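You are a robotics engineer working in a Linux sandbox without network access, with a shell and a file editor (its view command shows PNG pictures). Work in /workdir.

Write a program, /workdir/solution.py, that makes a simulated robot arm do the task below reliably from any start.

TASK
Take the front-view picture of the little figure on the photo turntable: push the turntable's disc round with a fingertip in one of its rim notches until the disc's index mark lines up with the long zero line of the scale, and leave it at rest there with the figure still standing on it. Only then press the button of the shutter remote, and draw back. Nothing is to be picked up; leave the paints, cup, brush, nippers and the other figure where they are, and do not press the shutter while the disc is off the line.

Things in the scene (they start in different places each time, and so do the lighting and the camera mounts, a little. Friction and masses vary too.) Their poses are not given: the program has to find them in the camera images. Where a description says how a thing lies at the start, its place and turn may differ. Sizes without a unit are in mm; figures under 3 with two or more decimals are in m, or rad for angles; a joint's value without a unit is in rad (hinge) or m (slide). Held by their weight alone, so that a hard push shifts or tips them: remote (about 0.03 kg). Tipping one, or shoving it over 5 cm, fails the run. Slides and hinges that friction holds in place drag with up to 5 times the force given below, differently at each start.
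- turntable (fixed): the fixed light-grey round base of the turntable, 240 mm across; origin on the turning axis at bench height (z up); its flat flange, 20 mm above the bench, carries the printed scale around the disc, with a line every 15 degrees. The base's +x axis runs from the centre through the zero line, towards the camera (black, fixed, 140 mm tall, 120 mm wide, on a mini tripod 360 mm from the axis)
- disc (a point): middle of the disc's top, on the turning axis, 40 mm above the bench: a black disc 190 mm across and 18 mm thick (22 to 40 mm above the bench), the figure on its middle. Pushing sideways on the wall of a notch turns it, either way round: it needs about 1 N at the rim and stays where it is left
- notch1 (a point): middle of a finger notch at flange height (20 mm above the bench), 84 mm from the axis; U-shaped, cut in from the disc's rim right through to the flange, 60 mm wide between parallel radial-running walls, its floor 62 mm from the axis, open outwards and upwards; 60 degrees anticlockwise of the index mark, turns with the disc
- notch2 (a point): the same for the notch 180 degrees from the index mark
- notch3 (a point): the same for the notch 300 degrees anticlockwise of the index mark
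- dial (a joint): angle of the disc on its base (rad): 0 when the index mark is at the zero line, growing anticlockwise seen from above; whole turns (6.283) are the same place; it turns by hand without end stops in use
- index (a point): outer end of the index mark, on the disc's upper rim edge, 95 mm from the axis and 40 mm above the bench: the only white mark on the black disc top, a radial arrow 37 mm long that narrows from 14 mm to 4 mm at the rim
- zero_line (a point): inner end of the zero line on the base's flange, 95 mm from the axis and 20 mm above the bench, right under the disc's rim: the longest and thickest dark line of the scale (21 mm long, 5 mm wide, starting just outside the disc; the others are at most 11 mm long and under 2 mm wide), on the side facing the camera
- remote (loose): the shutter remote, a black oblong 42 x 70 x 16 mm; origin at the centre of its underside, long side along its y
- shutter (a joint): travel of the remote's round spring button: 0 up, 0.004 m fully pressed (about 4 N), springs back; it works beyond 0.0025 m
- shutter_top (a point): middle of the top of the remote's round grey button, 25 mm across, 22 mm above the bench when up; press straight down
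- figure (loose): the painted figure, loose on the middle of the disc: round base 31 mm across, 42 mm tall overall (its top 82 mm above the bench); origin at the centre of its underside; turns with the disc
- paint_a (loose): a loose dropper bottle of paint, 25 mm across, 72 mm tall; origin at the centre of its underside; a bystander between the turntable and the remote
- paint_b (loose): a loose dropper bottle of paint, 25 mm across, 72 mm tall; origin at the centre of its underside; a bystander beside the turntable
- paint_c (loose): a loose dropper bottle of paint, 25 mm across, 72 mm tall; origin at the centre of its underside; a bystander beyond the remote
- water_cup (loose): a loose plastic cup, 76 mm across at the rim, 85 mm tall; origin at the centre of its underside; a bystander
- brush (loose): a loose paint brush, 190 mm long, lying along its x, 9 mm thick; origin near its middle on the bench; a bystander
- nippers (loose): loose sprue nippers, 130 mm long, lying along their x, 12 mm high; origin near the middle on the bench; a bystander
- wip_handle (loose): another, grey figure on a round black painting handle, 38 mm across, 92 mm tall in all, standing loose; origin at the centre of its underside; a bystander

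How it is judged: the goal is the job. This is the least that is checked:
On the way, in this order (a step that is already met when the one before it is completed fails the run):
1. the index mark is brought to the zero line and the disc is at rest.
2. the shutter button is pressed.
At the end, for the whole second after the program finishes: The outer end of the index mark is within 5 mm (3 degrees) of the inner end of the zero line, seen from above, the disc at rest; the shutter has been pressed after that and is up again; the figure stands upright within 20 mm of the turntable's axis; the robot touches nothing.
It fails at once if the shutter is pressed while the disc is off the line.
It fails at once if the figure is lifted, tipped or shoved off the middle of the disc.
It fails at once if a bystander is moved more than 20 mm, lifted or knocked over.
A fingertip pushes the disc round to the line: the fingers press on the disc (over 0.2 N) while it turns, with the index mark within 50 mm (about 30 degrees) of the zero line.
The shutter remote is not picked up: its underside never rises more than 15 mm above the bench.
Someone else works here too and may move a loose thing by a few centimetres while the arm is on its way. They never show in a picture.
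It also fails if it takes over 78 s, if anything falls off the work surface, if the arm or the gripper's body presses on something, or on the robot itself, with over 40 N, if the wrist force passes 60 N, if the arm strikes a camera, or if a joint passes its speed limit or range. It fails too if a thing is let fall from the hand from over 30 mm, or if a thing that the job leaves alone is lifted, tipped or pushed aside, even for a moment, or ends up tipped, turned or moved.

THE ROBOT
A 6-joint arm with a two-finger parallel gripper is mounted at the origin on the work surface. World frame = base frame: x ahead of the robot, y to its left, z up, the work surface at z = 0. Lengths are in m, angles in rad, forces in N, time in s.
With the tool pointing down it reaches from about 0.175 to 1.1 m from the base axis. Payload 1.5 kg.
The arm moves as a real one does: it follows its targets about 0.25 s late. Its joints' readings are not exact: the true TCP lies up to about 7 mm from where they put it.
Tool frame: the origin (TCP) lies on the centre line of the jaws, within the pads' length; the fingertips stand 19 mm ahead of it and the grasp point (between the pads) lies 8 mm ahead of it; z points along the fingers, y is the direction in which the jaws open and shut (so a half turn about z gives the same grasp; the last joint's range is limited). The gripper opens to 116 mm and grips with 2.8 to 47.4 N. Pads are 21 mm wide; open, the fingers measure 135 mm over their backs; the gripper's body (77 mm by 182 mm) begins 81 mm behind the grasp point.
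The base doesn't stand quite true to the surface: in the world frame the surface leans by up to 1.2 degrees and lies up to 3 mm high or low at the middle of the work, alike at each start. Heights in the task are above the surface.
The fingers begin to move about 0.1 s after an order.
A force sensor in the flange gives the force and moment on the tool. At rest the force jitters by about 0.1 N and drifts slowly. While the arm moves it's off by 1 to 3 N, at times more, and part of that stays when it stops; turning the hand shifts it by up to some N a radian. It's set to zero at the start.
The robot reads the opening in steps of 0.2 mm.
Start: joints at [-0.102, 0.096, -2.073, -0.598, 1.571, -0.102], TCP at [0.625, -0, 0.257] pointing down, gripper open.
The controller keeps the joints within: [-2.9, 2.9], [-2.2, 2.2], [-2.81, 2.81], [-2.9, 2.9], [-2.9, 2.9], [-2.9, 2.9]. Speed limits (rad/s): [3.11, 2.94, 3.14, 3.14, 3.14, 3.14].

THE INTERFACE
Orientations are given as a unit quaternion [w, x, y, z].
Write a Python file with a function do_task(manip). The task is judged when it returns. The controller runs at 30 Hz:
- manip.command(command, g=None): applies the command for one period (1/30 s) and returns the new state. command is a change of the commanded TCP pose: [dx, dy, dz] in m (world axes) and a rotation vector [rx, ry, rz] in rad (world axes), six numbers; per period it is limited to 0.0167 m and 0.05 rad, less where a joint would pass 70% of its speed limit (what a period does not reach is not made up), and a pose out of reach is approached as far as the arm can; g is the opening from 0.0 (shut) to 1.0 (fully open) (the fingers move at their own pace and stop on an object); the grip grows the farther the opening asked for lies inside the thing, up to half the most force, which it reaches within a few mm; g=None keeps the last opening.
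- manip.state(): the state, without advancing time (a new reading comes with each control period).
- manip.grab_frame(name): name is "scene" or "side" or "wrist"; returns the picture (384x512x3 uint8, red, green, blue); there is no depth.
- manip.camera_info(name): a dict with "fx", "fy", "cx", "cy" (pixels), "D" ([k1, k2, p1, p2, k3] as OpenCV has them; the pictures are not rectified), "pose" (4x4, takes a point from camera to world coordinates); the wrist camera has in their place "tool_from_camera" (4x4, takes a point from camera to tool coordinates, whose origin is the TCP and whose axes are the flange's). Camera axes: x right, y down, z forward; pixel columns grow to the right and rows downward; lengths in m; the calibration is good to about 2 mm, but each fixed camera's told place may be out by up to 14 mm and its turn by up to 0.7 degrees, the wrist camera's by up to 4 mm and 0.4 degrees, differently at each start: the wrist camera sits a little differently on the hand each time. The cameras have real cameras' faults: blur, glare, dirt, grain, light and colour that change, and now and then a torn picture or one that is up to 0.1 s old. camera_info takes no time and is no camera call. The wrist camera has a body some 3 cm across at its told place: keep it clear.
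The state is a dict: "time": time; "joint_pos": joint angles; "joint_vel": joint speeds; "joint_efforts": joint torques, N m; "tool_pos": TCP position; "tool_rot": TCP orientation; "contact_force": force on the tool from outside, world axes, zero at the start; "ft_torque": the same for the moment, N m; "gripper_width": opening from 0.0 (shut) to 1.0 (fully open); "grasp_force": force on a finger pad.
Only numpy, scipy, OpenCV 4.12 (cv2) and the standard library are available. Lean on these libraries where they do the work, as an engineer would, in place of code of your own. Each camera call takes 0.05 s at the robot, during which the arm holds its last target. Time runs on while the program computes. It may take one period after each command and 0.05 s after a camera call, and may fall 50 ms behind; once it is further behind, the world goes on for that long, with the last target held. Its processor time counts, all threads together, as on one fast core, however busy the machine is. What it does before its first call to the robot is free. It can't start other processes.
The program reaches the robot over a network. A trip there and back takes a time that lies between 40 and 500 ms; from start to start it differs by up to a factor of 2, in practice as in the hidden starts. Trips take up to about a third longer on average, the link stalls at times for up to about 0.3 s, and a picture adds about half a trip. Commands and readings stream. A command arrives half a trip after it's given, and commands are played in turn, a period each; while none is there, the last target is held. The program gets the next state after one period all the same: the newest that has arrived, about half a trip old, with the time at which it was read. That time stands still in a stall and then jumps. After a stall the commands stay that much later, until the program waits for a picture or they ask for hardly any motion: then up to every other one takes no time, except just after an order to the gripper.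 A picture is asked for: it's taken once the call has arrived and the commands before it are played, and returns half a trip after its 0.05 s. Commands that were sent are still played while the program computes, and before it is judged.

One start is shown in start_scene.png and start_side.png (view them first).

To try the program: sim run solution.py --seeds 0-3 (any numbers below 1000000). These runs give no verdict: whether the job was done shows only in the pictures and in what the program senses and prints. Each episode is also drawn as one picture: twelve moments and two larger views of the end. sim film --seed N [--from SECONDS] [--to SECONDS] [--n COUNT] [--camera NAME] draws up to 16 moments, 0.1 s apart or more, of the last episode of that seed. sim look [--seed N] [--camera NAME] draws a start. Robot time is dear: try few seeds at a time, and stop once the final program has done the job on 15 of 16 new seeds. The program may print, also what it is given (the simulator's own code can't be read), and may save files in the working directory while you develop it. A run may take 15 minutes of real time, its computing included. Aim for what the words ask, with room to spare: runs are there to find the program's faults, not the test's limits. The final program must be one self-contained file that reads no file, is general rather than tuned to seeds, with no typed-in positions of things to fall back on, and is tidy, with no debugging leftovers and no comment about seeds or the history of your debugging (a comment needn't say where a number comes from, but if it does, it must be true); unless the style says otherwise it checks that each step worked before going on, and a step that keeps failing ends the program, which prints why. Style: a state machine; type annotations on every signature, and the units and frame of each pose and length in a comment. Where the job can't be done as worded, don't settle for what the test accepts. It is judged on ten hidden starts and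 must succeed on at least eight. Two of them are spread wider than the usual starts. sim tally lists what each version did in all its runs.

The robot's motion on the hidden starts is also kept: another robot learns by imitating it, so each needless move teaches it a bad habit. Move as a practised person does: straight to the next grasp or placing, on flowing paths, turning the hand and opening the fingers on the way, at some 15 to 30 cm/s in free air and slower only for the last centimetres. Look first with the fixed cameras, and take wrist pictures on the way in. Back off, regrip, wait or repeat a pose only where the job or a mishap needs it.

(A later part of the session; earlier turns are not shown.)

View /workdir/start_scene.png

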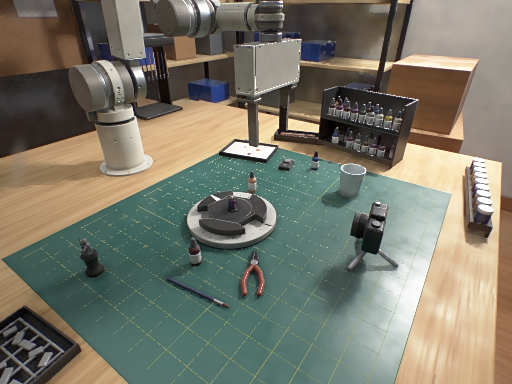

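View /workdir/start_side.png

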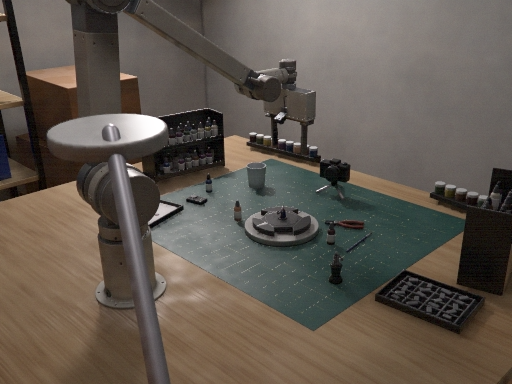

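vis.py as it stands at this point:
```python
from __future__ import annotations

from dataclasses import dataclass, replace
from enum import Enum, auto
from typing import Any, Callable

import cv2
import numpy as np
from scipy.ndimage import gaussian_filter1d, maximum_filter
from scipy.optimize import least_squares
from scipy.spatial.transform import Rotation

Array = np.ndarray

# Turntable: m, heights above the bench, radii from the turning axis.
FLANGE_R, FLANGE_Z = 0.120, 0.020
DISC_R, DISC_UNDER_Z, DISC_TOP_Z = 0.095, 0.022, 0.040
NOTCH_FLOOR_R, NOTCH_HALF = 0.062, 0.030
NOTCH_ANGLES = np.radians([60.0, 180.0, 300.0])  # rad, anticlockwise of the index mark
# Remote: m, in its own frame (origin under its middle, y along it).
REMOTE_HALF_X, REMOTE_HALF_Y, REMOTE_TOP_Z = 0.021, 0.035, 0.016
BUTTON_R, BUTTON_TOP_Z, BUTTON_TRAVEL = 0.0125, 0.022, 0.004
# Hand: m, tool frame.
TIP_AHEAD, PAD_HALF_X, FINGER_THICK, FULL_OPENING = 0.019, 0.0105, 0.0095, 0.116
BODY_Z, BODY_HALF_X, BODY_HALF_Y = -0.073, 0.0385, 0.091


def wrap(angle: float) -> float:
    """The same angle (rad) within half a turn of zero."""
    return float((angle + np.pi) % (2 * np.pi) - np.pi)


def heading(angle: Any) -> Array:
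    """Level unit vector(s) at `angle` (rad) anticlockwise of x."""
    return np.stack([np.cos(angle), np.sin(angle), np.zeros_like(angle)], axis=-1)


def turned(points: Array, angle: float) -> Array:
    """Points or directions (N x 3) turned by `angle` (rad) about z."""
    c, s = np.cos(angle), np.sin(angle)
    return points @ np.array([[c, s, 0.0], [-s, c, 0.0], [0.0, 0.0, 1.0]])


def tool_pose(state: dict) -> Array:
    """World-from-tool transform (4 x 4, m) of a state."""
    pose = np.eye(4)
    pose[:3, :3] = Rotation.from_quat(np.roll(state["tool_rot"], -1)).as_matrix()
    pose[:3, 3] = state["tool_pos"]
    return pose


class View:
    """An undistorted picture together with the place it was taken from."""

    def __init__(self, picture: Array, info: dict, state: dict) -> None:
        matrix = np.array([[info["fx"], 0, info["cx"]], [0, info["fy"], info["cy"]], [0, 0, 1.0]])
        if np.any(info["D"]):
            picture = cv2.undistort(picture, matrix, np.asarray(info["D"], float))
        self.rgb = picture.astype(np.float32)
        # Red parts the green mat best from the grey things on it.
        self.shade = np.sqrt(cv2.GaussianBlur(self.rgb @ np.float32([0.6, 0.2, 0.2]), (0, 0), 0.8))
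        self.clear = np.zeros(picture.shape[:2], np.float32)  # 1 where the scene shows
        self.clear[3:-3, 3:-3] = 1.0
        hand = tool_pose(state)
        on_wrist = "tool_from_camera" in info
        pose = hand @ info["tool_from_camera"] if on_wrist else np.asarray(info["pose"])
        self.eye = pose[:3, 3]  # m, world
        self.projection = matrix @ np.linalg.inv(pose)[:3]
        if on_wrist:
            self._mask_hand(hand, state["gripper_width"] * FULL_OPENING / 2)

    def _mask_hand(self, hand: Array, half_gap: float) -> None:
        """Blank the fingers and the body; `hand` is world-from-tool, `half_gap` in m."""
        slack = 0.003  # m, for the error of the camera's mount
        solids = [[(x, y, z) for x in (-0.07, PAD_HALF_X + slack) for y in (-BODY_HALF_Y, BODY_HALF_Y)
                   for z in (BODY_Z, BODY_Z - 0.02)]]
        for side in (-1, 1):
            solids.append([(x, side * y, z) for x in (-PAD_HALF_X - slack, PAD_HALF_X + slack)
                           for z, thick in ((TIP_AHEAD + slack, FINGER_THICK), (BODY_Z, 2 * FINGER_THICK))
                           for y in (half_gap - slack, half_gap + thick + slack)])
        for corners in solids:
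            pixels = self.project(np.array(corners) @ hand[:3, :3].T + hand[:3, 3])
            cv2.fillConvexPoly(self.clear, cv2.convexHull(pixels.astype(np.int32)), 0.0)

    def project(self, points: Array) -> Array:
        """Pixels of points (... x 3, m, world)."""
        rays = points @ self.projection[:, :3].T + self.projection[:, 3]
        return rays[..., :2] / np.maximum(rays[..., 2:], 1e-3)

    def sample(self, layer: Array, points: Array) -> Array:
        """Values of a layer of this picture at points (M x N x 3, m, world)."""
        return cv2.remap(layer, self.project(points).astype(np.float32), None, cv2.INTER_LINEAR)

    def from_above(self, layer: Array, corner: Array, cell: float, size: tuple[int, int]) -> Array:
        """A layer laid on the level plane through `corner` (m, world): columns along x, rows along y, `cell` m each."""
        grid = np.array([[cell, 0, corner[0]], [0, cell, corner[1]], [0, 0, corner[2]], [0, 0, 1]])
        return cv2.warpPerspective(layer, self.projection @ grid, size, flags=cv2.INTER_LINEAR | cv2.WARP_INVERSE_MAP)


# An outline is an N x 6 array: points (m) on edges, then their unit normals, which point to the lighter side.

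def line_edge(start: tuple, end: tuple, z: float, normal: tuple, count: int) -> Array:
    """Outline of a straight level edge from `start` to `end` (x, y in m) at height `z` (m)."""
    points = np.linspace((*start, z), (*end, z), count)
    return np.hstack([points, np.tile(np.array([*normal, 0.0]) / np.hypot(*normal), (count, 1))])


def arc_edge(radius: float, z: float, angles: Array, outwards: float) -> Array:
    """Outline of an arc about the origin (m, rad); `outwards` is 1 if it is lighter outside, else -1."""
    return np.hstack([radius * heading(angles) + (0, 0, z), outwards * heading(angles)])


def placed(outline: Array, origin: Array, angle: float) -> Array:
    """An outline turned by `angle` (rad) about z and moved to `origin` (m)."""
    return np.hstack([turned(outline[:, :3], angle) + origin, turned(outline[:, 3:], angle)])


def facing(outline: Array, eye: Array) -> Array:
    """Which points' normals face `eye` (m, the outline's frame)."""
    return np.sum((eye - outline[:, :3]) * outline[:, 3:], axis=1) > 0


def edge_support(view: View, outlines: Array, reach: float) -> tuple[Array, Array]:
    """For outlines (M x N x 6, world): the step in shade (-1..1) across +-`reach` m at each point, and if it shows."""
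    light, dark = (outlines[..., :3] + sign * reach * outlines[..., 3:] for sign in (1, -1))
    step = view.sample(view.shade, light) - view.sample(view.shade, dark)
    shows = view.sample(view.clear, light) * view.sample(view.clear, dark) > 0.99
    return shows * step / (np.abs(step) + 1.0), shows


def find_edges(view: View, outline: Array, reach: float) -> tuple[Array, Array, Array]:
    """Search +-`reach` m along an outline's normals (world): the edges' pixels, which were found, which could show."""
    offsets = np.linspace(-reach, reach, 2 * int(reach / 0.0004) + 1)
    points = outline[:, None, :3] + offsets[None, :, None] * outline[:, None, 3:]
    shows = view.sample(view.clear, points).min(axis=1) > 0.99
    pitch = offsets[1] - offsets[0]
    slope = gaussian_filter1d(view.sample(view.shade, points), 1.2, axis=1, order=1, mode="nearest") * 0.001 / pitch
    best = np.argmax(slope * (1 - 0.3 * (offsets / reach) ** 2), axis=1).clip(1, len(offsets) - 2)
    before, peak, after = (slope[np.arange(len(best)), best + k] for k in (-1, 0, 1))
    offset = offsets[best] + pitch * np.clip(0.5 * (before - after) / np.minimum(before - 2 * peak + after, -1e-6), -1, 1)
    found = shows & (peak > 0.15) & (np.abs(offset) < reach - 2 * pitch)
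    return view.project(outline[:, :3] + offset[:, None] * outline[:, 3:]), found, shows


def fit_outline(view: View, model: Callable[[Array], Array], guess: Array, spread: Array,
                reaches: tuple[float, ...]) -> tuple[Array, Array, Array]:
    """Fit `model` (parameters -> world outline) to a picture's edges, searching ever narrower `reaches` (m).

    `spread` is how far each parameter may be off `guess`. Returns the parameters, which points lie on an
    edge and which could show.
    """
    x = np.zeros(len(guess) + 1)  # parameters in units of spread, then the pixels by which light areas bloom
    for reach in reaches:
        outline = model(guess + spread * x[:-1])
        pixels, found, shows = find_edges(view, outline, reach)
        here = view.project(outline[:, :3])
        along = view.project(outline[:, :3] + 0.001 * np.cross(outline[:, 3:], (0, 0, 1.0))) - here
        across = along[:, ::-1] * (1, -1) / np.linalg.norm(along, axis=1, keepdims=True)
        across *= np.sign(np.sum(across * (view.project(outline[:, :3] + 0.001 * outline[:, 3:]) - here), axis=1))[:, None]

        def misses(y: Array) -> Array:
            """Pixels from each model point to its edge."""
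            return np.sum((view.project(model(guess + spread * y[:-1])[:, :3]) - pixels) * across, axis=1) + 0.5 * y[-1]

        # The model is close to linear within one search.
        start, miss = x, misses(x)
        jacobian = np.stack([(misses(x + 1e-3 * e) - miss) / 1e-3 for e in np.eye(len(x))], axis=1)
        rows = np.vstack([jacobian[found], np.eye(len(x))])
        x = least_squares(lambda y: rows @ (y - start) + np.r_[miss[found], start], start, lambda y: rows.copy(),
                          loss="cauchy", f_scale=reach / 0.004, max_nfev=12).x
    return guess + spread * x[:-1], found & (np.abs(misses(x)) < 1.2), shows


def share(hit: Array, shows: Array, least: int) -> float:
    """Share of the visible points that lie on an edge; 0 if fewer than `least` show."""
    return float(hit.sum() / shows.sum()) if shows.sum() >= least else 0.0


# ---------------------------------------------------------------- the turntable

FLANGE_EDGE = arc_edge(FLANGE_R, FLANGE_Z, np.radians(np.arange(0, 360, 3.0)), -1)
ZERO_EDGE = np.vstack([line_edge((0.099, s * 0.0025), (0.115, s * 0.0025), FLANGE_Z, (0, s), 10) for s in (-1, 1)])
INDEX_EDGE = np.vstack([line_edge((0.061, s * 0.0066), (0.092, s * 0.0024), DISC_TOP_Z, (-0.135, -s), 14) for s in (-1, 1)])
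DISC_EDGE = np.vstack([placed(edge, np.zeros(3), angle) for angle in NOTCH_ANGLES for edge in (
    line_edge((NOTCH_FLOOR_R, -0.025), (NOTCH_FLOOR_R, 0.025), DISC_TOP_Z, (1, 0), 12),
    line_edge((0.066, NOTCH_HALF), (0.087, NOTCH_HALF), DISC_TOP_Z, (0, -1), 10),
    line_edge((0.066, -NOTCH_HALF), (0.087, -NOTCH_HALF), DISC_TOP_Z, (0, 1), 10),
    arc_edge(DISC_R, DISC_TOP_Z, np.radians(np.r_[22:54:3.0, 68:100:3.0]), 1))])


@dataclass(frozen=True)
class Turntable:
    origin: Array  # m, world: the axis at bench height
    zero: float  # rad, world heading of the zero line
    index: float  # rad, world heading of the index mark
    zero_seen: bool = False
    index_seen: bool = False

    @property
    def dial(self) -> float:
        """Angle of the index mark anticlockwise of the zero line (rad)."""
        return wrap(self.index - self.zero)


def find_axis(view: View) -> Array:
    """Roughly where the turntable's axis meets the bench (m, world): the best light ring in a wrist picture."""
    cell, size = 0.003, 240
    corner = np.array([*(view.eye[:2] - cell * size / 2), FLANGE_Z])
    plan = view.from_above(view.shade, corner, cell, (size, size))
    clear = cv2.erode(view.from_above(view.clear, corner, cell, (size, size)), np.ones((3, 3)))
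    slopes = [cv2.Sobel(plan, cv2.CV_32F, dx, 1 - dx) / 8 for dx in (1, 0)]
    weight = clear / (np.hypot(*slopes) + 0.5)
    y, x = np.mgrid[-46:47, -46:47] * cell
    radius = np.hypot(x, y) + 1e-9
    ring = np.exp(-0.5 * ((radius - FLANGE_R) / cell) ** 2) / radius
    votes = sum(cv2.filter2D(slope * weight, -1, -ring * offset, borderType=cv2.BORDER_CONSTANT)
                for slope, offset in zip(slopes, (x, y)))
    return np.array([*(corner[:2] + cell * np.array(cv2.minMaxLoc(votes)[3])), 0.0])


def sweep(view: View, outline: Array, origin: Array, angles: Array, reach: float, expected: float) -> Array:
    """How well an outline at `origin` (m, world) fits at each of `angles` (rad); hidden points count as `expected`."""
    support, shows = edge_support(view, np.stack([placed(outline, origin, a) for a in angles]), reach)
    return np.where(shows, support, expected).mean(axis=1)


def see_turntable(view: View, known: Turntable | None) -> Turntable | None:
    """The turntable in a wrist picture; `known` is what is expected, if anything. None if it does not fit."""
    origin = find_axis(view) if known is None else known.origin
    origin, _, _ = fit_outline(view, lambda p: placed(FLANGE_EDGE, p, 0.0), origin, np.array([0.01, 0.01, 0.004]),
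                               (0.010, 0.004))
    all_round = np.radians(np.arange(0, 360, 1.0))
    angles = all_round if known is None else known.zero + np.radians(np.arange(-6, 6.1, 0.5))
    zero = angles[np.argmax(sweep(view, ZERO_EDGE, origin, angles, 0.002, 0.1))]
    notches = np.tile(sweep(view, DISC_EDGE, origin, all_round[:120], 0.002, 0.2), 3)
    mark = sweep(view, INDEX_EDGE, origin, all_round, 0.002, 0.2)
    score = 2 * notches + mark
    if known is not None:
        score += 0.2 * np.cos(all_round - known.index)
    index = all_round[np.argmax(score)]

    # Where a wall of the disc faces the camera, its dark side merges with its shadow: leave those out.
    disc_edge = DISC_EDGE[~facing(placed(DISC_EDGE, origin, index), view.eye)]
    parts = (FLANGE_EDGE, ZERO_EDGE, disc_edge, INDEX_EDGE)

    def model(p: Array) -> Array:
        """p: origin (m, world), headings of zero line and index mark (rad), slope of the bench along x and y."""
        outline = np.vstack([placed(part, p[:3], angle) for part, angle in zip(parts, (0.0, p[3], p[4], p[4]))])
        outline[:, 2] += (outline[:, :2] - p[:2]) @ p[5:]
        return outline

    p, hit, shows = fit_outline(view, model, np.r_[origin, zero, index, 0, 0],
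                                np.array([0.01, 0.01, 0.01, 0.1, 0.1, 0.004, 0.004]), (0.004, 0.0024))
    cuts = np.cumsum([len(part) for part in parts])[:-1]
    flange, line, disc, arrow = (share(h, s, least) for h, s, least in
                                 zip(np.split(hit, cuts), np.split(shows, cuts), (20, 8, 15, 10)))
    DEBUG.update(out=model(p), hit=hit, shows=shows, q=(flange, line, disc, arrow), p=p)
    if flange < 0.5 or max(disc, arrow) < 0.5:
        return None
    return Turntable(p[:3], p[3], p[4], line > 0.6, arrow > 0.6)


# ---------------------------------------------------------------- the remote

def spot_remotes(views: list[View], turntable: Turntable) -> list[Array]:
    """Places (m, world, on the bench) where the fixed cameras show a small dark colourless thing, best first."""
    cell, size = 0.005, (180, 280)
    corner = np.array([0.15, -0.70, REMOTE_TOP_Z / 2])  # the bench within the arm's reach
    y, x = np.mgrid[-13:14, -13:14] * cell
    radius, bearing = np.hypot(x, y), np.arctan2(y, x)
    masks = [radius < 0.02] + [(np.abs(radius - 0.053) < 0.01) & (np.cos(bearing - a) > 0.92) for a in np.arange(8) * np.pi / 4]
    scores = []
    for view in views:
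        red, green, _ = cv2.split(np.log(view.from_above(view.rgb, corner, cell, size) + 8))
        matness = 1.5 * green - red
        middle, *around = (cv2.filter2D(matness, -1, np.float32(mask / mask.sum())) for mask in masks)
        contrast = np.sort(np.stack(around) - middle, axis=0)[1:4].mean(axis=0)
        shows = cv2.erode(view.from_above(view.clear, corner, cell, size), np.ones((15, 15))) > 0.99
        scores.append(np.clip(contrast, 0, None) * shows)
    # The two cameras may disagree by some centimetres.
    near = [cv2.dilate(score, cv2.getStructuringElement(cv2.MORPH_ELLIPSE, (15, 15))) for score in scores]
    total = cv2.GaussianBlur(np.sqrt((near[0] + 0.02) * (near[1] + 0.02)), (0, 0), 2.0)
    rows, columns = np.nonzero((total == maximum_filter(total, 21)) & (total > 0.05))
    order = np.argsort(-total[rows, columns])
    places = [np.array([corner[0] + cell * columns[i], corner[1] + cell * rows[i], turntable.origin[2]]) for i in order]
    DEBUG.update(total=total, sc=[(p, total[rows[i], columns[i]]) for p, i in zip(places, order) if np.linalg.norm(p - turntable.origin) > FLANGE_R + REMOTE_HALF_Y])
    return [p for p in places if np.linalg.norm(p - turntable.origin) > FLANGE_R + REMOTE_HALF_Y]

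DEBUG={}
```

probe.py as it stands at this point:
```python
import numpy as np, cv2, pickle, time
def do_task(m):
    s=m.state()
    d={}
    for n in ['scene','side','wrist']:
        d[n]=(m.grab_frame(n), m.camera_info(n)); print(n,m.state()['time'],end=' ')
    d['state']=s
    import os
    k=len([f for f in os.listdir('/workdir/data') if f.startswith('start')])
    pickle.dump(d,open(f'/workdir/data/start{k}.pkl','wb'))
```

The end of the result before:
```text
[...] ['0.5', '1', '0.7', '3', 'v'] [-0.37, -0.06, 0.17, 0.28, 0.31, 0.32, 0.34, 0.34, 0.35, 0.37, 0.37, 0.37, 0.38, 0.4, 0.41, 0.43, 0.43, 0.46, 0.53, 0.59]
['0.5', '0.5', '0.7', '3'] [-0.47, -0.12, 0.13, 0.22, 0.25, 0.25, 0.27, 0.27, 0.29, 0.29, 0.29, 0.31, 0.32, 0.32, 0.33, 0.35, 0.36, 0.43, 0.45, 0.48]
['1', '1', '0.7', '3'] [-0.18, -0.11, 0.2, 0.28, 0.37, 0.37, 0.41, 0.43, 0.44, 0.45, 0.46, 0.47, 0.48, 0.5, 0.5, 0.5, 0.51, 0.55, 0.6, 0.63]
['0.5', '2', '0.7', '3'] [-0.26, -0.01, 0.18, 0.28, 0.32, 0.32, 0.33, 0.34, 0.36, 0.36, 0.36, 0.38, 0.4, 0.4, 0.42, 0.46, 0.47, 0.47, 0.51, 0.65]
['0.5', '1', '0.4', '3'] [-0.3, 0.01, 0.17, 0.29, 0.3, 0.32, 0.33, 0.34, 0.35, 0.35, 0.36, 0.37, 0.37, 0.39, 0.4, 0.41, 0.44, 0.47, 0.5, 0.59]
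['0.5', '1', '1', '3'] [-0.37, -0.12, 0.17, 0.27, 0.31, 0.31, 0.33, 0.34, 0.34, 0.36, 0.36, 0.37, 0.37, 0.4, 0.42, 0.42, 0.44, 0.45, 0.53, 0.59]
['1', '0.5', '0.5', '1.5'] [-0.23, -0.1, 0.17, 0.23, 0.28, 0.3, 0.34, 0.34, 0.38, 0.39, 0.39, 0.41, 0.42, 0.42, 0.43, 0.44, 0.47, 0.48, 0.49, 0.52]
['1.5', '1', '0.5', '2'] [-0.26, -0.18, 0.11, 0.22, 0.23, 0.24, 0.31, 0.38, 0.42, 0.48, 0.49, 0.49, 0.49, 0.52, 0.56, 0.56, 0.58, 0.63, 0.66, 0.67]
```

```bash
cd /workdir; python3 - <<'E'
import pickle,numpy as np,cv2
from vis import *
T=[]
for i,(x,y) in ((5,(0.5,0.24)),(13,(0.56,0.27)),(19,(0.52,0.28)),(0,(0.47,0.32))):
    d=pickle.load(open(f'data/start{i}.pkl','rb')); v=View(*d['wrist'],d['state'])
    T.append(v.from_above(v.rgb,np.array([x-0.075,y-0.075,0.018]),0.0003,(500,500))[::-1,:,::-1])
cv2.imwrite('a.png',np.hstack(T).astype(np.uint8))
E
```

View /workdir/a.png

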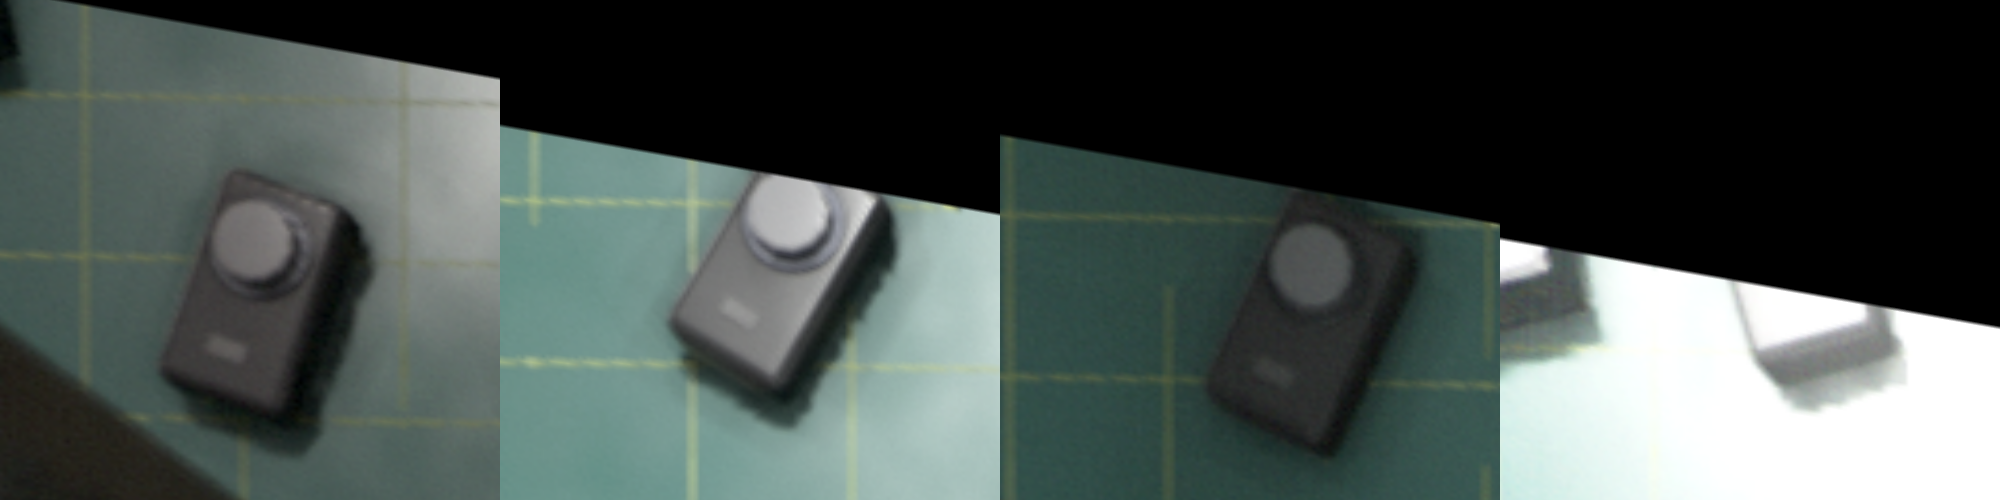

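```bash
cd /workdir; python3 - <<'E'
s=open('vis.py').read()
s=s[:s.index('# ---------------------------------------------------------------- the remote')]
s=s.replace("    DEBUG.update(out=model(p), hit=hit, shows=shows, q=(flange, line, disc, arrow), p=p)\n","")
s=s.replace("0.1, 0.1, 0.004, 0.004","0.1, 0.1, 0.012, 0.012")
s='''"""Turn the photo turntable's disc to its zero line with a fingertip, then press the shutter remote.

Lengths are in m, angles in rad, forces in N. "World" is the robot's base frame. The hand points down
throughout, so its pose is the place of the fingertips and a yaw (the world heading of the tool's x axis).
"""
'''+s
s=s.replace("BUTTON_R, BUTTON_TOP_Z, BUTTON_TRAVEL = 0.0125, 0.022, 0.004","BUTTON_R, BUTTON_Y, BUTTON_TOP_Z = 0.0125, 0.012, 0.022")
s=s.replace("BODY_Z, BODY_HALF_X, BODY_HALF_Y = -0.073, 0.0385, 0.091","BODY_Z, BODY_HALF_Y = -0.073, 0.091")
s=s.replace("""        self.rgb = picture.astype(np.float32)
        # Red parts the green mat best from the grey things on it.
        self.shade = np.sqrt(cv2.GaussianBlur(self.rgb @ np.float32([0.6, 0.2, 0.2]), (0, 0), 0.8))
""","""        red, green, blue = cv2.split(cv2.GaussianBlur(picture.astype(np.float32), (0, 0), 0.7))
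        self.shade = np.sqrt(0.6 * red + 0.2 * green + 0.2 * blue)  # high on light grey and white things
        self.redness = np.log((red + 8) / (green + 8))
        self.matness = 0.5 * np.log(green + 8) - self.redness  # high on the green mat, low on black things
""")
s=s.replace("def edge_support(view: View, outlines: Array, reach: float)","def edge_support(view: View, layer: Array, outlines: Array, reach: float)")
s=s.replace("the step in shade (-1..1)","the layer's step (-1..1)")
s=s.replace("view.sample(view.shade, light) - view.sample(view.shade, dark)","view.sample(layer, light) - view.sample(layer, dark)")
s=s.replace("support, shows = edge_support(view, np","support, shows = edge_support(view, view.shade, np")
a=s.index("def find_axis"); b=s.index("def sweep")
s=s[:a]+s[b:]
s=s.replace("""def share(""",'''def find_rings(view: View, radius: float, z: float, cell: float, count: int) -> Array:
    """Centres (N x 3, m, world) of the best light discs of `radius` at height `z`, on a grid of `cell` (all m)."""
    size = int(1.6 * (view.eye[2] - z) / cell)
    corner = np.array([*(view.eye[:2] - cell * size / 2), z])
    plan = view.from_above(view.shade, corner, cell, (size, size))
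    clear = cv2.erode(view.from_above(view.clear, corner, cell, (size, size)), np.ones((3, 3)))
    slopes = [cv2.Sobel(plan, cv2.CV_32F, dx, 1 - dx) / 8 for dx in (1, 0)]
    weight = clear / (np.hypot(*slopes) + 0.3)
    half = int(radius / cell) + 3
    y, x = np.mgrid[-half:half + 1, -half:half + 1] * cell
    distance = np.hypot(x, y) + 1e-9
    ring = np.exp(-0.5 * ((distance - radius) / cell) ** 2) / distance
    votes = sum(cv2.filter2D(slope * weight, -1, -ring * offset, borderType=cv2.BORDER_CONSTANT)
                for slope, offset in zip(slopes, (x, y)))
    return corner + cell * peaks(votes, half)[:count]


def peaks(score: Array, apart: int) -> Array:
    """Local maxima of a map as rows of (column, row, 0), best first."""
    rows, columns = np.nonzero((score == cv2.dilate(score, np.ones((apart, apart)))) & (score > 0.25 * score.max()))
    return np.stack([columns, rows, 0 * rows], axis=1)[np.argsort(-score[rows, columns])]


def share(''')
s=s.replace("    origin = find_axis(view) if known is None else known.origin\n","""    origins = find_rings(view, FLANGE_R, FLANGE_Z, 0.003, 1) - (0, 0, FLANGE_Z) if known is None else [known.origin]
    if len(origins) == 0:
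        return None
""").replace("placed(FLANGE_EDGE, p, 0.0), origin, np.array([0.01, 0.01, 0.004]),\n                               (0.010, 0.004))","placed(FLANGE_EDGE, p, 0.0), origins[0],\n                               np.array([0.01, 0.01, 0.004]), (0.010, 0.004))")
s=s.replace("gaussian_filter1d, maximum_filter","gaussian_filter1d")
s=s.replace("""    zero_seen: bool = False
    index_seen: bool = False
""","""    slope: Array  # rise of the bench per m along world x and y
    zero_seen: bool
    index_seen: bool

    def bench(self, place: Array, height: float) -> Array:
        \"\"\"The point `height` (m) above the bench at `place` (m, world).\"\"\"
        return np.array([*place[:2], self.origin[2] + (place[:2] - self.origin[:2]) @ self.slope + height])
""").replace("Turntable(p[:3], p[3], p[4], line","Turntable(p[:3], p[3], p[4], p[5:], line")
s+='''# ---------------------------------------------------------------- the remote

BUTTON_EDGE = arc_edge(BUTTON_R, 0.0, np.radians(np.arange(0, 360, 10.0)), -1)
# The remote's top edges, about the middle of the button's top.
CASE_EDGE = placed(np.vstack(
    [line_edge((s * REMOTE_HALF_X, -0.03), (s * REMOTE_HALF_X, 0.03), REMOTE_TOP_Z, (s, 0), 12) for s in (-1, 1)]
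    + [line_edge((-0.016, s * REMOTE_HALF_Y), (0.016, s * REMOTE_HALF_Y), REMOTE_TOP_Z, (0, s), 8) for s in (-1, 1)]),
    np.array([0.0, -BUTTON_Y, -BUTTON_TOP_Z]), 0.0)


def remote_likeness(view: View, corner: Array, cell: float, size: tuple[int, int]) -> Array:
    """Map (0..1, laid out as View.from_above) of small, low, dark and colourless things that lie by themselves."""
    y, x = np.mgrid[-14:15, -14:15] * cell
    distance, bearing = np.hypot(x, y), np.arctan2(y, x)

    def mean(plan: Array, patch: Array) -> Array:
        return cv2.filter2D(plan, -1, np.float32(patch / patch.sum()))

    matness = view.from_above(view.matness, corner, cell, size)
    around = np.sort([mean(matness, (np.abs(distance - 0.058) < 0.009) & (np.cos(bearing - a) > np.cos(np.pi / 12)))
                      for a in np.arange(12) * np.pi / 6], axis=0)
    inside = distance < REMOTE_HALF_X
    middle = mean(matness, inside)
    contrast = np.maximum(around[6] - middle - np.sqrt(np.abs(mean(matness ** 2, inside) - middle ** 2)), 0)
    clutter = around[-2:].mean(axis=0) - around[:2].mean(axis=0)
    above = mean(view.from_above(view.matness, corner + (0, 0, 0.04), cell, size), distance < 0.012)
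    tall = np.clip((around[6] - above) / (contrast + 0.1), 0, 1)
    red = np.clip(3 * (mean(view.from_above(view.redness, corner, cell, size), inside) - 0.05), 0, 1)
    shows = cv2.erode(view.from_above(view.clear, corner, cell, size), np.ones((15, 15))) > 0.99
    return np.float32(shows * contrast / (contrast + 1.5 * clutter + 0.1) * (1 - 0.5 * tall) * (1 - red))


def spot_remote(views: list[View], table: Turntable) -> list[Array]:
    """Places (m, world) where the fixed cameras suggest the remote, best first."""
    corner, cell, size = np.array([0.2, -0.6, REMOTE_TOP_Z / 2]), 0.005, (150, 240)  # the bench ahead of the arm
    leeway = cv2.getStructuringElement(cv2.MORPH_ELLIPSE, (11, 11))  # the cameras disagree by centimetres
    score = sum(cv2.dilate(cv2.GaussianBlur(remote_likeness(view, corner, cell, size), (0, 0), 1.0), leeway)
                for view in views)
    places = corner + cell * peaks(cv2.GaussianBlur(score, (0, 0), 1.5), 21)
    tripod = table.origin + TRIPOD_DISTANCE * heading(table.zero)
    return [table.bench(place, BUTTON_TOP_Z) for place in places
            if np.linalg.norm(place - table.origin) > FLANGE_R + REMOTE_HALF_Y and np.linalg.norm(place - tripod) > 0.2]


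def see_button(view: View, z: float) -> Array | None:
    """The middle of the button's top (m, world) in a wrist picture, taken to be at world height `z` (m), or None."""
    best, best_score = None, 0.0
    for centre in find_rings(view, BUTTON_R, z, 0.0015, 8):
        cases = np.stack([placed(CASE_EDGE, centre, a) for a in np.radians(np.arange(0, 360, 6.0))])
        cases[..., 2] -= REMOTE_TOP_Z * facing(cases, view.eye)  # a side that shows ends at the bench
        support, shows = edge_support(view, 10 * view.matness, cases, 0.003)
        case = (support.sum(axis=1) / np.maximum(shows.sum(axis=1), 28)).max()
        support, shows = edge_support(view, 2 * view.shade, placed(BUTTON_EDGE, centre, 0.0)[None], 0.002)
        ring = support.sum() / max(shows.sum(), 28)
        if min(case, ring) > 0.3 and case + ring > best_score:
            best, best_score = centre, case + ring
    if best is None:
        return None
    xy, hit, shows = fit_outline(view, lambda p: placed(BUTTON_EDGE, np.r_[p, z], 0.0), best[:2], np.full(2, 0.005),
                                 (0.0028,))
    return np.r_[xy, z] if share(hit, shows, 15) > 0.6 else None


# ---------------------------------------------------------------- the arm

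PERIOD = 1 / 30  # s
FREE_SPEED, NEAR_SPEED, PUSH_SPEED, PRESS_SPEED = 0.28, 0.09, 0.09, 0.012  # m/s
ACCELERATION = 0.7  # m/s^2
BUMP_FORCE = 20.0  # N: more than any part of the job needs


class Trouble(Exception):
    """A step failed for good."""


def curve(*points: Array) -> Array:
    """Bezier curve (N x 3) from the first to the last of `points` (m), drawn towards the others."""
    return BPoly(np.array(points)[:, None], [0, 1])(np.linspace(0, 1, 60))


class Arm:
    """Streams fingertip paths to the robot and keeps count of the pose it has commanded."""

    def __init__(self, manip: Any) -> None:
        self.manip = manip
        self.state = manip.state()
        self.target = self.tip  # m, world: commanded fingertips
        x_axis = tool_pose(self.state)[:3, 0]
        self.yaw = float(np.arctan2(x_axis[1], x_axis[0]))  # rad, world: commanded

    @property
    def tip(self) -> Array:
        """Measured place of the fingertips (m, world)."""
        return (tool_pose(self.state) @ (0, 0, TIP_AHEAD, 1))[:3]

    @property
    def force(self) -> Array:
        """Force on the tool (N, world)."""
        return np.asarray(self.state["contact_force"])

    def step(self, target: Array, yaw: float) -> None:
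        """One period towards `target` (m, world) and `yaw` (rad), with the fingers shut."""
        self.state = self.manip.command([*(target - self.target), 0.0, 0.0, yaw - self.yaw], 0.0)
        self.target, self.yaw = target, yaw

    def glide(self, *legs: tuple[Array, float], yaw: float | None = None, limit: float = BUMP_FORCE) -> bool:
        """Run through legs of (points (N x 3, m, world), top speed (m/s)) in one motion, turning to `yaw` (rad).

        Stops where the hand is and returns False if the force changes by more than `limit` (N).
        """
        points = np.vstack([self.target] + [leg for leg, _ in legs])
        caps = np.concatenate([[legs[0][1]]] + [np.full(len(leg), speed) for leg, speed in legs])
        lengths = np.r_[0, np.cumsum(np.linalg.norm(np.diff(points, axis=0), axis=1) + 1e-9)]
        along = np.linspace(0, lengths[-1], 300)
        squares = np.interp(along, lengths, caps) ** 2
        squares[[0, -1]] = 0
        speeds = np.sqrt((squares + 2 * ACCELERATION * np.abs(along[:, None] - along)).min(axis=1))
        times = np.r_[0, np.cumsum(2 * np.diff(along) / (speeds[1:] + speeds[:-1]))]
        turn = 0.0 if yaw is None else wrap(yaw - self.yaw)
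        count = int(np.ceil(max(times[-1], abs(turn) / 0.7) / PERIOD))
        start_yaw, start_force = self.yaw, self.force
        for part in np.arange(1, count + 1) / count:
            reached = np.interp(part * times[-1], times, along)
            self.step(np.array([np.interp(reached, lengths, axis) for axis in points.T]),
                      start_yaw + turn * part ** 2 * (3 - 2 * part))
            if np.linalg.norm(self.force - start_force) > limit:
                self.halt(self.tip)
                return False
        return True

    def halt(self, place: Array) -> None:
        """Take the commanded fingertips, which run ahead of the hand, back to `place` (m, world)."""
        count = int(np.linalg.norm(place - self.target) / 0.006) + 1
        for target in np.linspace(self.target, place, count + 1)[1:]:
            self.step(target, self.yaw)

    def settle(self, speed: float) -> None:
        """Let the hand catch up with its target until it moves at less than `speed` (m/s)."""
        for _ in range(30):
            before, then = self.tip, self.state["time"]
            self.step(self.target, self.yaw)
            lapse = self.state["time"] - then
            if lapse > 0 and np.linalg.norm(self.tip - before) < speed * lapse and np.linalg.norm(self.tip - self.target) < 0.003 + 0.3 * speed:
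                return

    def look(self, camera: str) -> View:
        picture = self.manip.grab_frame(camera)
        self.state = self.manip.state()
        return View(picture, self.manip.camera_info(camera), self.state)


# ---------------------------------------------------------------- the job

# Heights of the fingertips above the bench (m).
PUSH_Z, NOTCH_HOVER_Z, BUTTON_HOVER_Z, TRAVEL_Z, SEARCH_Z = 0.029, 0.070, 0.045, 0.125, 0.240
PUSH_R = 0.087  # m, of the fingertips' path about the axis
STOP_SHORT = np.radians(5.0)  # the long push ends this far before the line, for a look
ON_LINE, STILL_ON_LINE = np.radians(0.7), np.radians(1.7)  # while pushing; once the finger has left
PRESS_FORCE = 5.0  # N: more than the button's spring


class Step(Enum):
    SURVEY = auto()
    REACH_NOTCH = auto()
    TURN_DISC = auto()
    TRIM_DISC = auto()
    LEAVE_DISC = auto()
    FIND_REMOTE = auto()
    AIM_AT_BUTTON = auto()
    PRESS_BUTTON = auto()
    WITHDRAW = auto()
    DONE = auto()


class Job:
    """The state machine: each step's method does its part, checks it and names the next step."""

    def __init__(self, manip: Any) -> None:
        self.arm = Arm(manip)
        self.table: Turntable | None = None
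        self.places: list[Array] = []  # m, world: where the remote may be, best first
        self.button = np.zeros(3)  # m, world: middle of its top
        self.notch = 0.0  # rad: the notch in use, anticlockwise of the index mark
        self.way = 0.0  # 1 while pushing anticlockwise, -1 clockwise

    def run(self) -> None:
        steps = {  # method, most visits
            Step.SURVEY: (self.survey, 4), Step.REACH_NOTCH: (self.reach_notch, 5),
            Step.TURN_DISC: (self.turn_disc, 4), Step.TRIM_DISC: (self.trim_disc, 6),
            Step.LEAVE_DISC: (self.leave_disc, 4), Step.FIND_REMOTE: (self.find_remote, 7),
            Step.AIM_AT_BUTTON: (self.aim_at_button, 6), Step.PRESS_BUTTON: (self.press_button, 3),
            Step.WITHDRAW: (self.withdraw, 1)}
        visits = dict.fromkeys(steps, 0)
        step = Step.SURVEY
        while step is not Step.DONE:
            method, most = steps[step]
            visits[step] += 1
            if visits[step] > most:
                raise Trouble(f"{step.name} failed {most} times")
            step = method()

    # -- helpers

    def on_rim(self, bearing: float, height: float) -> Array:
        """Point (m, world) on the fingertips' circle at world `bearing` (rad), `height` (m) above the bench."""
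        return self.table.bench(self.table.origin + PUSH_R * heading(bearing), height)

    def bearing(self, place: Array) -> float:
        """World bearing (rad) of `place` (m, world) from the turning axis."""
        return float(np.arctan2(*(place - self.table.origin)[1::-1]))

    def arc(self, turn: float) -> Array:
        """Path (m, world) that takes the commanded fingertips `turn` (rad) round the axis, easing on to their circle."""
        start = self.bearing(self.arm.target)
        path = np.array([self.on_rim(start + a, PUSH_Z) for a in np.linspace(0, turn, 90)])
        return path + np.linspace(1, 0, 90)[:, None] * (self.arm.target - path[0])

    def pushing_bearing(self, index: float) -> float:
        """World bearing (rad) of fingertips that touch the notch's wall when the index mark heads to `index` (rad)."""
        askew = index + self.notch - self.arm.yaw
        half_width = PAD_HALF_X * abs(np.sin(askew)) + FINGER_THICK * abs(np.cos(askew))
        return index + self.notch + self.way * float(np.arcsin((NOTCH_HALF - half_width) / PUSH_R))

    def read_turntable(self, expected: Turntable, need_zero: bool) -> bool:
        """Renew the turntable's pose from a wrist picture; False if three pictures fail to show it."""
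        for _ in range(3):
            seen = see_turntable(self.arm.look("wrist"), expected)
            if seen is not None and (seen.zero_seen or not need_zero):
                self.table = replace(seen, zero=seen.zero if seen.zero_seen else expected.zero, slope=expected.slope)
                return True
        return False

    def lift(self, height: float) -> None:
        """Raise the fingertips straight up to `height` (m) above the bench."""
        self.arm.glide((self.table.bench(self.arm.target, height)[None], FREE_SPEED), limit=np.inf)

    def travel(self, goal: Array, yaw: float | None = None) -> None:
        """Go to `goal` (m, world), which is above everything loose, rising before moving sideways."""
        over = np.array([*self.arm.target[:2], max(self.arm.target[2], goal[2])])
        if not self.arm.glide((curve(self.arm.target, over, over, over, goal), FREE_SPEED), yaw=yaw):
            raise Trouble("the hand ran into something")

    # -- steps

    def survey(self) -> Step:
        """Find the turntable, and where the remote may be."""
        fixed = [self.arm.look("scene"), self.arm.look("side")]
        view = self.arm.look("wrist")
        self.table = see_turntable(view, None)
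        if self.table is None:
            return Step.SURVEY
        if not self.table.zero_seen:
            self.travel(np.array([*(self.table.origin[:2] + 0.04 * heading(self.arm.yaw)[:2]), self.arm.target[2]]))
            self.arm.settle(0.01)
            return Step.SURVEY
        self.places = spot_remote(fixed, self.table)
        if not self.places:
            return Step.SURVEY
        # Of the two notches next to the index mark, take the one that ends up on the remote's side.
        self.notch = float(np.copysign(NOTCH_ANGLES[0], wrap(self.bearing(self.places[0]) - self.table.zero)))
        return Step.REACH_NOTCH

    def reach_notch(self) -> Step:
        """Bring the shut fingers over the notch, turned so that the camera will see the zero line, and look again."""
        arm, planned = self.arm, self.table
        hover = self.on_rim(planned.index + self.notch, NOTCH_HOVER_Z)
        over = hover + (0, 0, 0.06)
        via = [over] if arm.target[2] > over[2] else [np.r_[arm.target[:2], over[2]]] * 2 + [over] * 2
        if np.linalg.norm(hover - arm.target) < 0.04:
            via = []
        if not arm.glide((curve(arm.target, *via, hover), FREE_SPEED), yaw=planned.zero - self.notch / 4):
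            raise Trouble("the hand ran into something on its way to the notch")
        arm.settle(0.02)
        if not self.read_turntable(planned, need_zero=False):
            self.lift(SEARCH_Z)
            arm.settle(0.01)
            return Step.SURVEY
        return Step.TURN_DISC if abs(wrap(self.table.index - planned.index)) < 0.3 else Step.REACH_NOTCH

    def turn_disc(self) -> Step:
        """Dip into the notch and push the disc round until just short of the line."""
        arm, table = self.arm, self.table
        self.way = -float(np.sign(table.dial))
        entry = table.index + self.notch
        goal = table.index - table.dial - self.way * STOP_SHORT
        dip_end = entry + self.way * 0.1
        dip = curve(arm.target, self.on_rim(entry, PUSH_Z + 0.02), *[self.on_rim(entry, PUSH_Z)] * 3, self.on_rim(dip_end, PUSH_Z))
        sweep_round = np.array([self.on_rim(a, PUSH_Z) for a in np.linspace(dip_end, self.pushing_bearing(goal), 120)])
        if not arm.glide((dip, NEAR_SPEED), (sweep_round, PUSH_SPEED)):
            self.lift(SEARCH_Z)
            arm.settle(0.01)
            return Step.SURVEY
        self.table = replace(table, index=goal)
        return Step.TRIM_DISC

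    def trim_disc(self) -> Step:
        """Read how far the index mark is from the line and push it that much further."""
        arm = self.arm
        arm.settle(0.004)
        if not self.read_turntable(self.table, need_zero=True):
            return Step.LEAVE_DISC
        table = self.table
        if abs(table.dial) < ON_LINE or table.dial * self.way > 0 or abs(table.dial) > 0.5:
            return Step.LEAVE_DISC
        turn = self.pushing_bearing(table.index - table.dial) - self.pushing_bearing(table.index)
        lag = wrap(self.bearing(arm.target) - self.bearing(arm.tip))
        arm.glide((self.arc(turn), 0.03))
        self.table = replace(table, index=table.zero)
        return Step.LEAVE_DISC

    def leave_disc(self) -> Step:
        """Ease off the wall, rise out of the notch and check that the disc rests on the line."""
        arm = self.arm
        arm.settle(0.004)
        back = self.bearing(arm.target) - self.way * 0.08
        arm.glide((curve(arm.target, self.on_rim(back, PUSH_Z), self.on_rim(back, NOTCH_HOVER_Z + 0.02)), 0.15), limit=np.inf)
        if not self.read_turntable(self.table, need_zero=True):
            self.lift(SEARCH_Z)
            arm.settle(0.01)
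            return Step.SURVEY
        return Step.FIND_REMOTE if abs(self.table.dial) < STILL_ON_LINE else Step.REACH_NOTCH

    def find_remote(self) -> Step:
        """Pass over the likeliest place and look for the button."""
        if not self.places:
            raise Trouble("the remote is at none of the places that the fixed cameras suggest")
        place = self.places.pop(0)
        self.travel(self.table.bench(place - 0.02 * heading(self.arm.yaw), TRAVEL_Z))
        button = see_button(self.arm.look("wrist"), place[2])
        if button is None:
            return Step.FIND_REMOTE
        self.button = self.table.bench(button, BUTTON_TOP_Z)
        return Step.AIM_AT_BUTTON

    def aim_at_button(self) -> Step:
        """Come down to just above the button and see where it is now."""
        arm = self.arm
        hover = self.table.bench(self.button - 0.005 * heading(arm.yaw), BUTTON_HOVER_Z)
        over = np.r_[hover[:2], arm.target[2]]
        if not arm.glide((curve(arm.target, over, over, hover), 0.2)):
            raise Trouble("the hand ran into something above the remote")
        arm.settle(0.01)
        button = see_button(arm.look("wrist"), self.button[2])
        if button is None:
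            return Step.AIM_AT_BUTTON
        moved = np.linalg.norm(button - self.button)
        self.button = button
        return Step.PRESS_BUTTON if moved < 0.02 else Step.AIM_AT_BUTTON

    def press_button(self) -> Step:
        """Press straight down until the button is at the end of its travel."""
        arm = self.arm
        above = self.button + (0, 0, 0.008)
        approach = curve(arm.target, np.r_[above[:2], arm.target[2]], above)
        if arm.glide((approach, 0.06), (np.linspace(above, self.button - (0, 0, 0.018), 30), PRESS_SPEED), limit=PRESS_FORCE):
            raise Trouble("no button")
        arm.settle(0.003)
        return Step.WITHDRAW

    def withdraw(self) -> Step:
        """Let the button up and draw back."""
        self.lift(TRAVEL_Z)
        self.arm.settle(0.05)
        return Step.DONE


def do_task(manip: Any) -> None:
    job = Job(manip)
    try:
        job.run()
    except Trouble as trouble:
        print(f"Stopped: {trouble}")
'''
s=s.replace("from scipy.ndimage","from scipy.interpolate import BPoly\nfrom scipy.ndimage")
s=s.replace("# Remote: m,","TRIPOD_DISTANCE = 0.360  # along the zero line\n# Remote: m,")
open('solution.py','w').write(s)
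E
cat > wrap_tail.py <<'E'

# ---- development logging
import pickle as _pk, os as _os, time as _tm
_LOG=dict(st=[],pics=[],ev=[])
class _M:
    def __init__(s,m): s.m=m; s.c=np.zeros(6)
    def state(s): return s.m.state()
    def camera_info(s,n): return s.m.camera_info(n)
    def command(s,c,g=None):
        st=s.m.command(c,g); s.c=s.c+c; _LOG['st'].append((s.c,st,_LOG['step'])); return st
    def grab_frame(s,n):
        p=s.m.grab_frame(n); _LOG['pics'].append((n,p,s.m.camera_info(n),s.m.state(),_LOG['step'])); return p
def _w(name):
    f=getattr(Job,name)
    def g(self):
        _LOG['step']=name; r=f(self); t=self.table
        x=''
        if name in('find_remote','aim_at_button'): x=f'button {np.round(self.button*1000,1)}'
        elif name in ('press_button','withdraw'): x=f'tip {np.round(self.arm.tip*1000,1)} F {np.round(self.arm.force,1)}'
        elif _LOG.get('seen'): x=_LOG.pop('seen')
        print(f"{self.arm.state['time']:5.2f} {name} -> {r.name} {x}"); _LOG['ev'].append((name,self.arm.state['time'],t and dict(t.__dict__),self.button)); return r
    setattr(Job,name,g)
for _s in Step:
    if _s is not Step.DONE: _w(_s.name.lower())
_st=see_turntable
def see_turntable(v,k):
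    t=_st(v,k); _LOG['seen']=_LOG.get('seen','')+('none ' if t is None else f'o {np.round(t.origin*1000,1)} zero {np.degrees(wrap(t.zero)):.1f} dial {np.degrees(t.dial):.2f} {int(t.zero_seen)}{int(t.index_seen)} sl {np.round(t.slope,3)} '); return t
_do=do_task
def do_task(m):
    try: _do(_M(m))
    finally:
        k=len([f for f in _os.listdir('/workdir/data') if f.startswith('run')]); print('log',k)
        _pk.dump(_LOG,open(f'/workdir/data/run{k}.pkl','wb'))
E
cat > dev.sh <<'E'
cd /workdir; cat solution.py wrap_tail.py > dev.py; for s in "$@"; do sim run dev.py --seeds $s-$s; done
E
cat > t3.py <<'E'
import pickle,glob,time
from solution import *
for i in range(20):
    d=pickle.load(open(f'data/start{i}.pkl','rb'))
    t0=time.process_time();v=View(*d['wrist'],d['state']); t=see_turntable(v,None);t1=time.process_time()
    r=spot_remote([View(*d[n],d['state']) for n in ('scene','side')],t);t2=time.process_time()
    b=see_button(v,0.022);t3=time.process_time()
    print(i,t.origin.round(4),t.slope.round(3),round(np.degrees(t.dial)),[p[:2].round(2).tolist() for p in r[:3]],b,np.round([t1-t0,t2-t1,t3-t2],2))
E
python3 t3.py; bash dev.sh 1
```

```text
seed 1: ran (19.48 s, 0.4 s of it while the program computed)
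  peaks (forces smoothed over 0.04 s; joint_speed as a share of its limit): {'wrist_N': 1.22, 'joint_speed': 0.17}
  printed:
     0.57 survey -> REACH_NOTCH o [592.4 -17.5  -8.1] zero -3.6 dial -99.78 11 sl [-0.015  0.028] 
     4.50 reach_notch -> SURVEY none none none 
     5.14 survey -> REACH_NOTCH o [593.9 -16.3  -7.8] zero -3.7 dial -101.04 10 sl [-0.004  0.025] 
     9.03 reach_notch -> SURVEY none none none 
     9.68 survey -> REACH_NOTCH o [593.9 -16.3  -7.8] zero -3.7 dial -100.71 10 sl [-0.004  0.025] 
    13.54 reach_notch -> SURVEY none none none 
    14.19 survey -> REACH_NOTCH o [593.9 -16.3  -7.7] zero -3.7 dial -101.21 10 sl [-0.004  0.024] 
    18.07 reach_notch -> SURVEY none none none 
    Stopped: SURVEY failed 4 times
    log 0
seed 1 drawn, picture: /workdir/pics/film_22_1.png
1 run
Traceback (most recent call last):
  File "/workdir/t3.py", line 7, in <module>
    b=see_button(v,0.022);t3=time.process_time()
  File "/workdir/solution.py", line 333, in see_button
    cases[..., 2] -= REMOTE_TOP_Z * facing(cases, view.eye)  # a side that shows ends at the bench
                                    ~~~~~~^^^^^^^^^^^^^^^^^
  File "/workdir/solution.py", line 128, in facing
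    return np.sum((eye - outline[:, :3]) * outline[:, 3:], axis=1) > 0
                   ~~~~^~~~~~~~~~~~~~~~
ValueError: operands could not be broadcast together with shapes (3,) (60,3,6)
```

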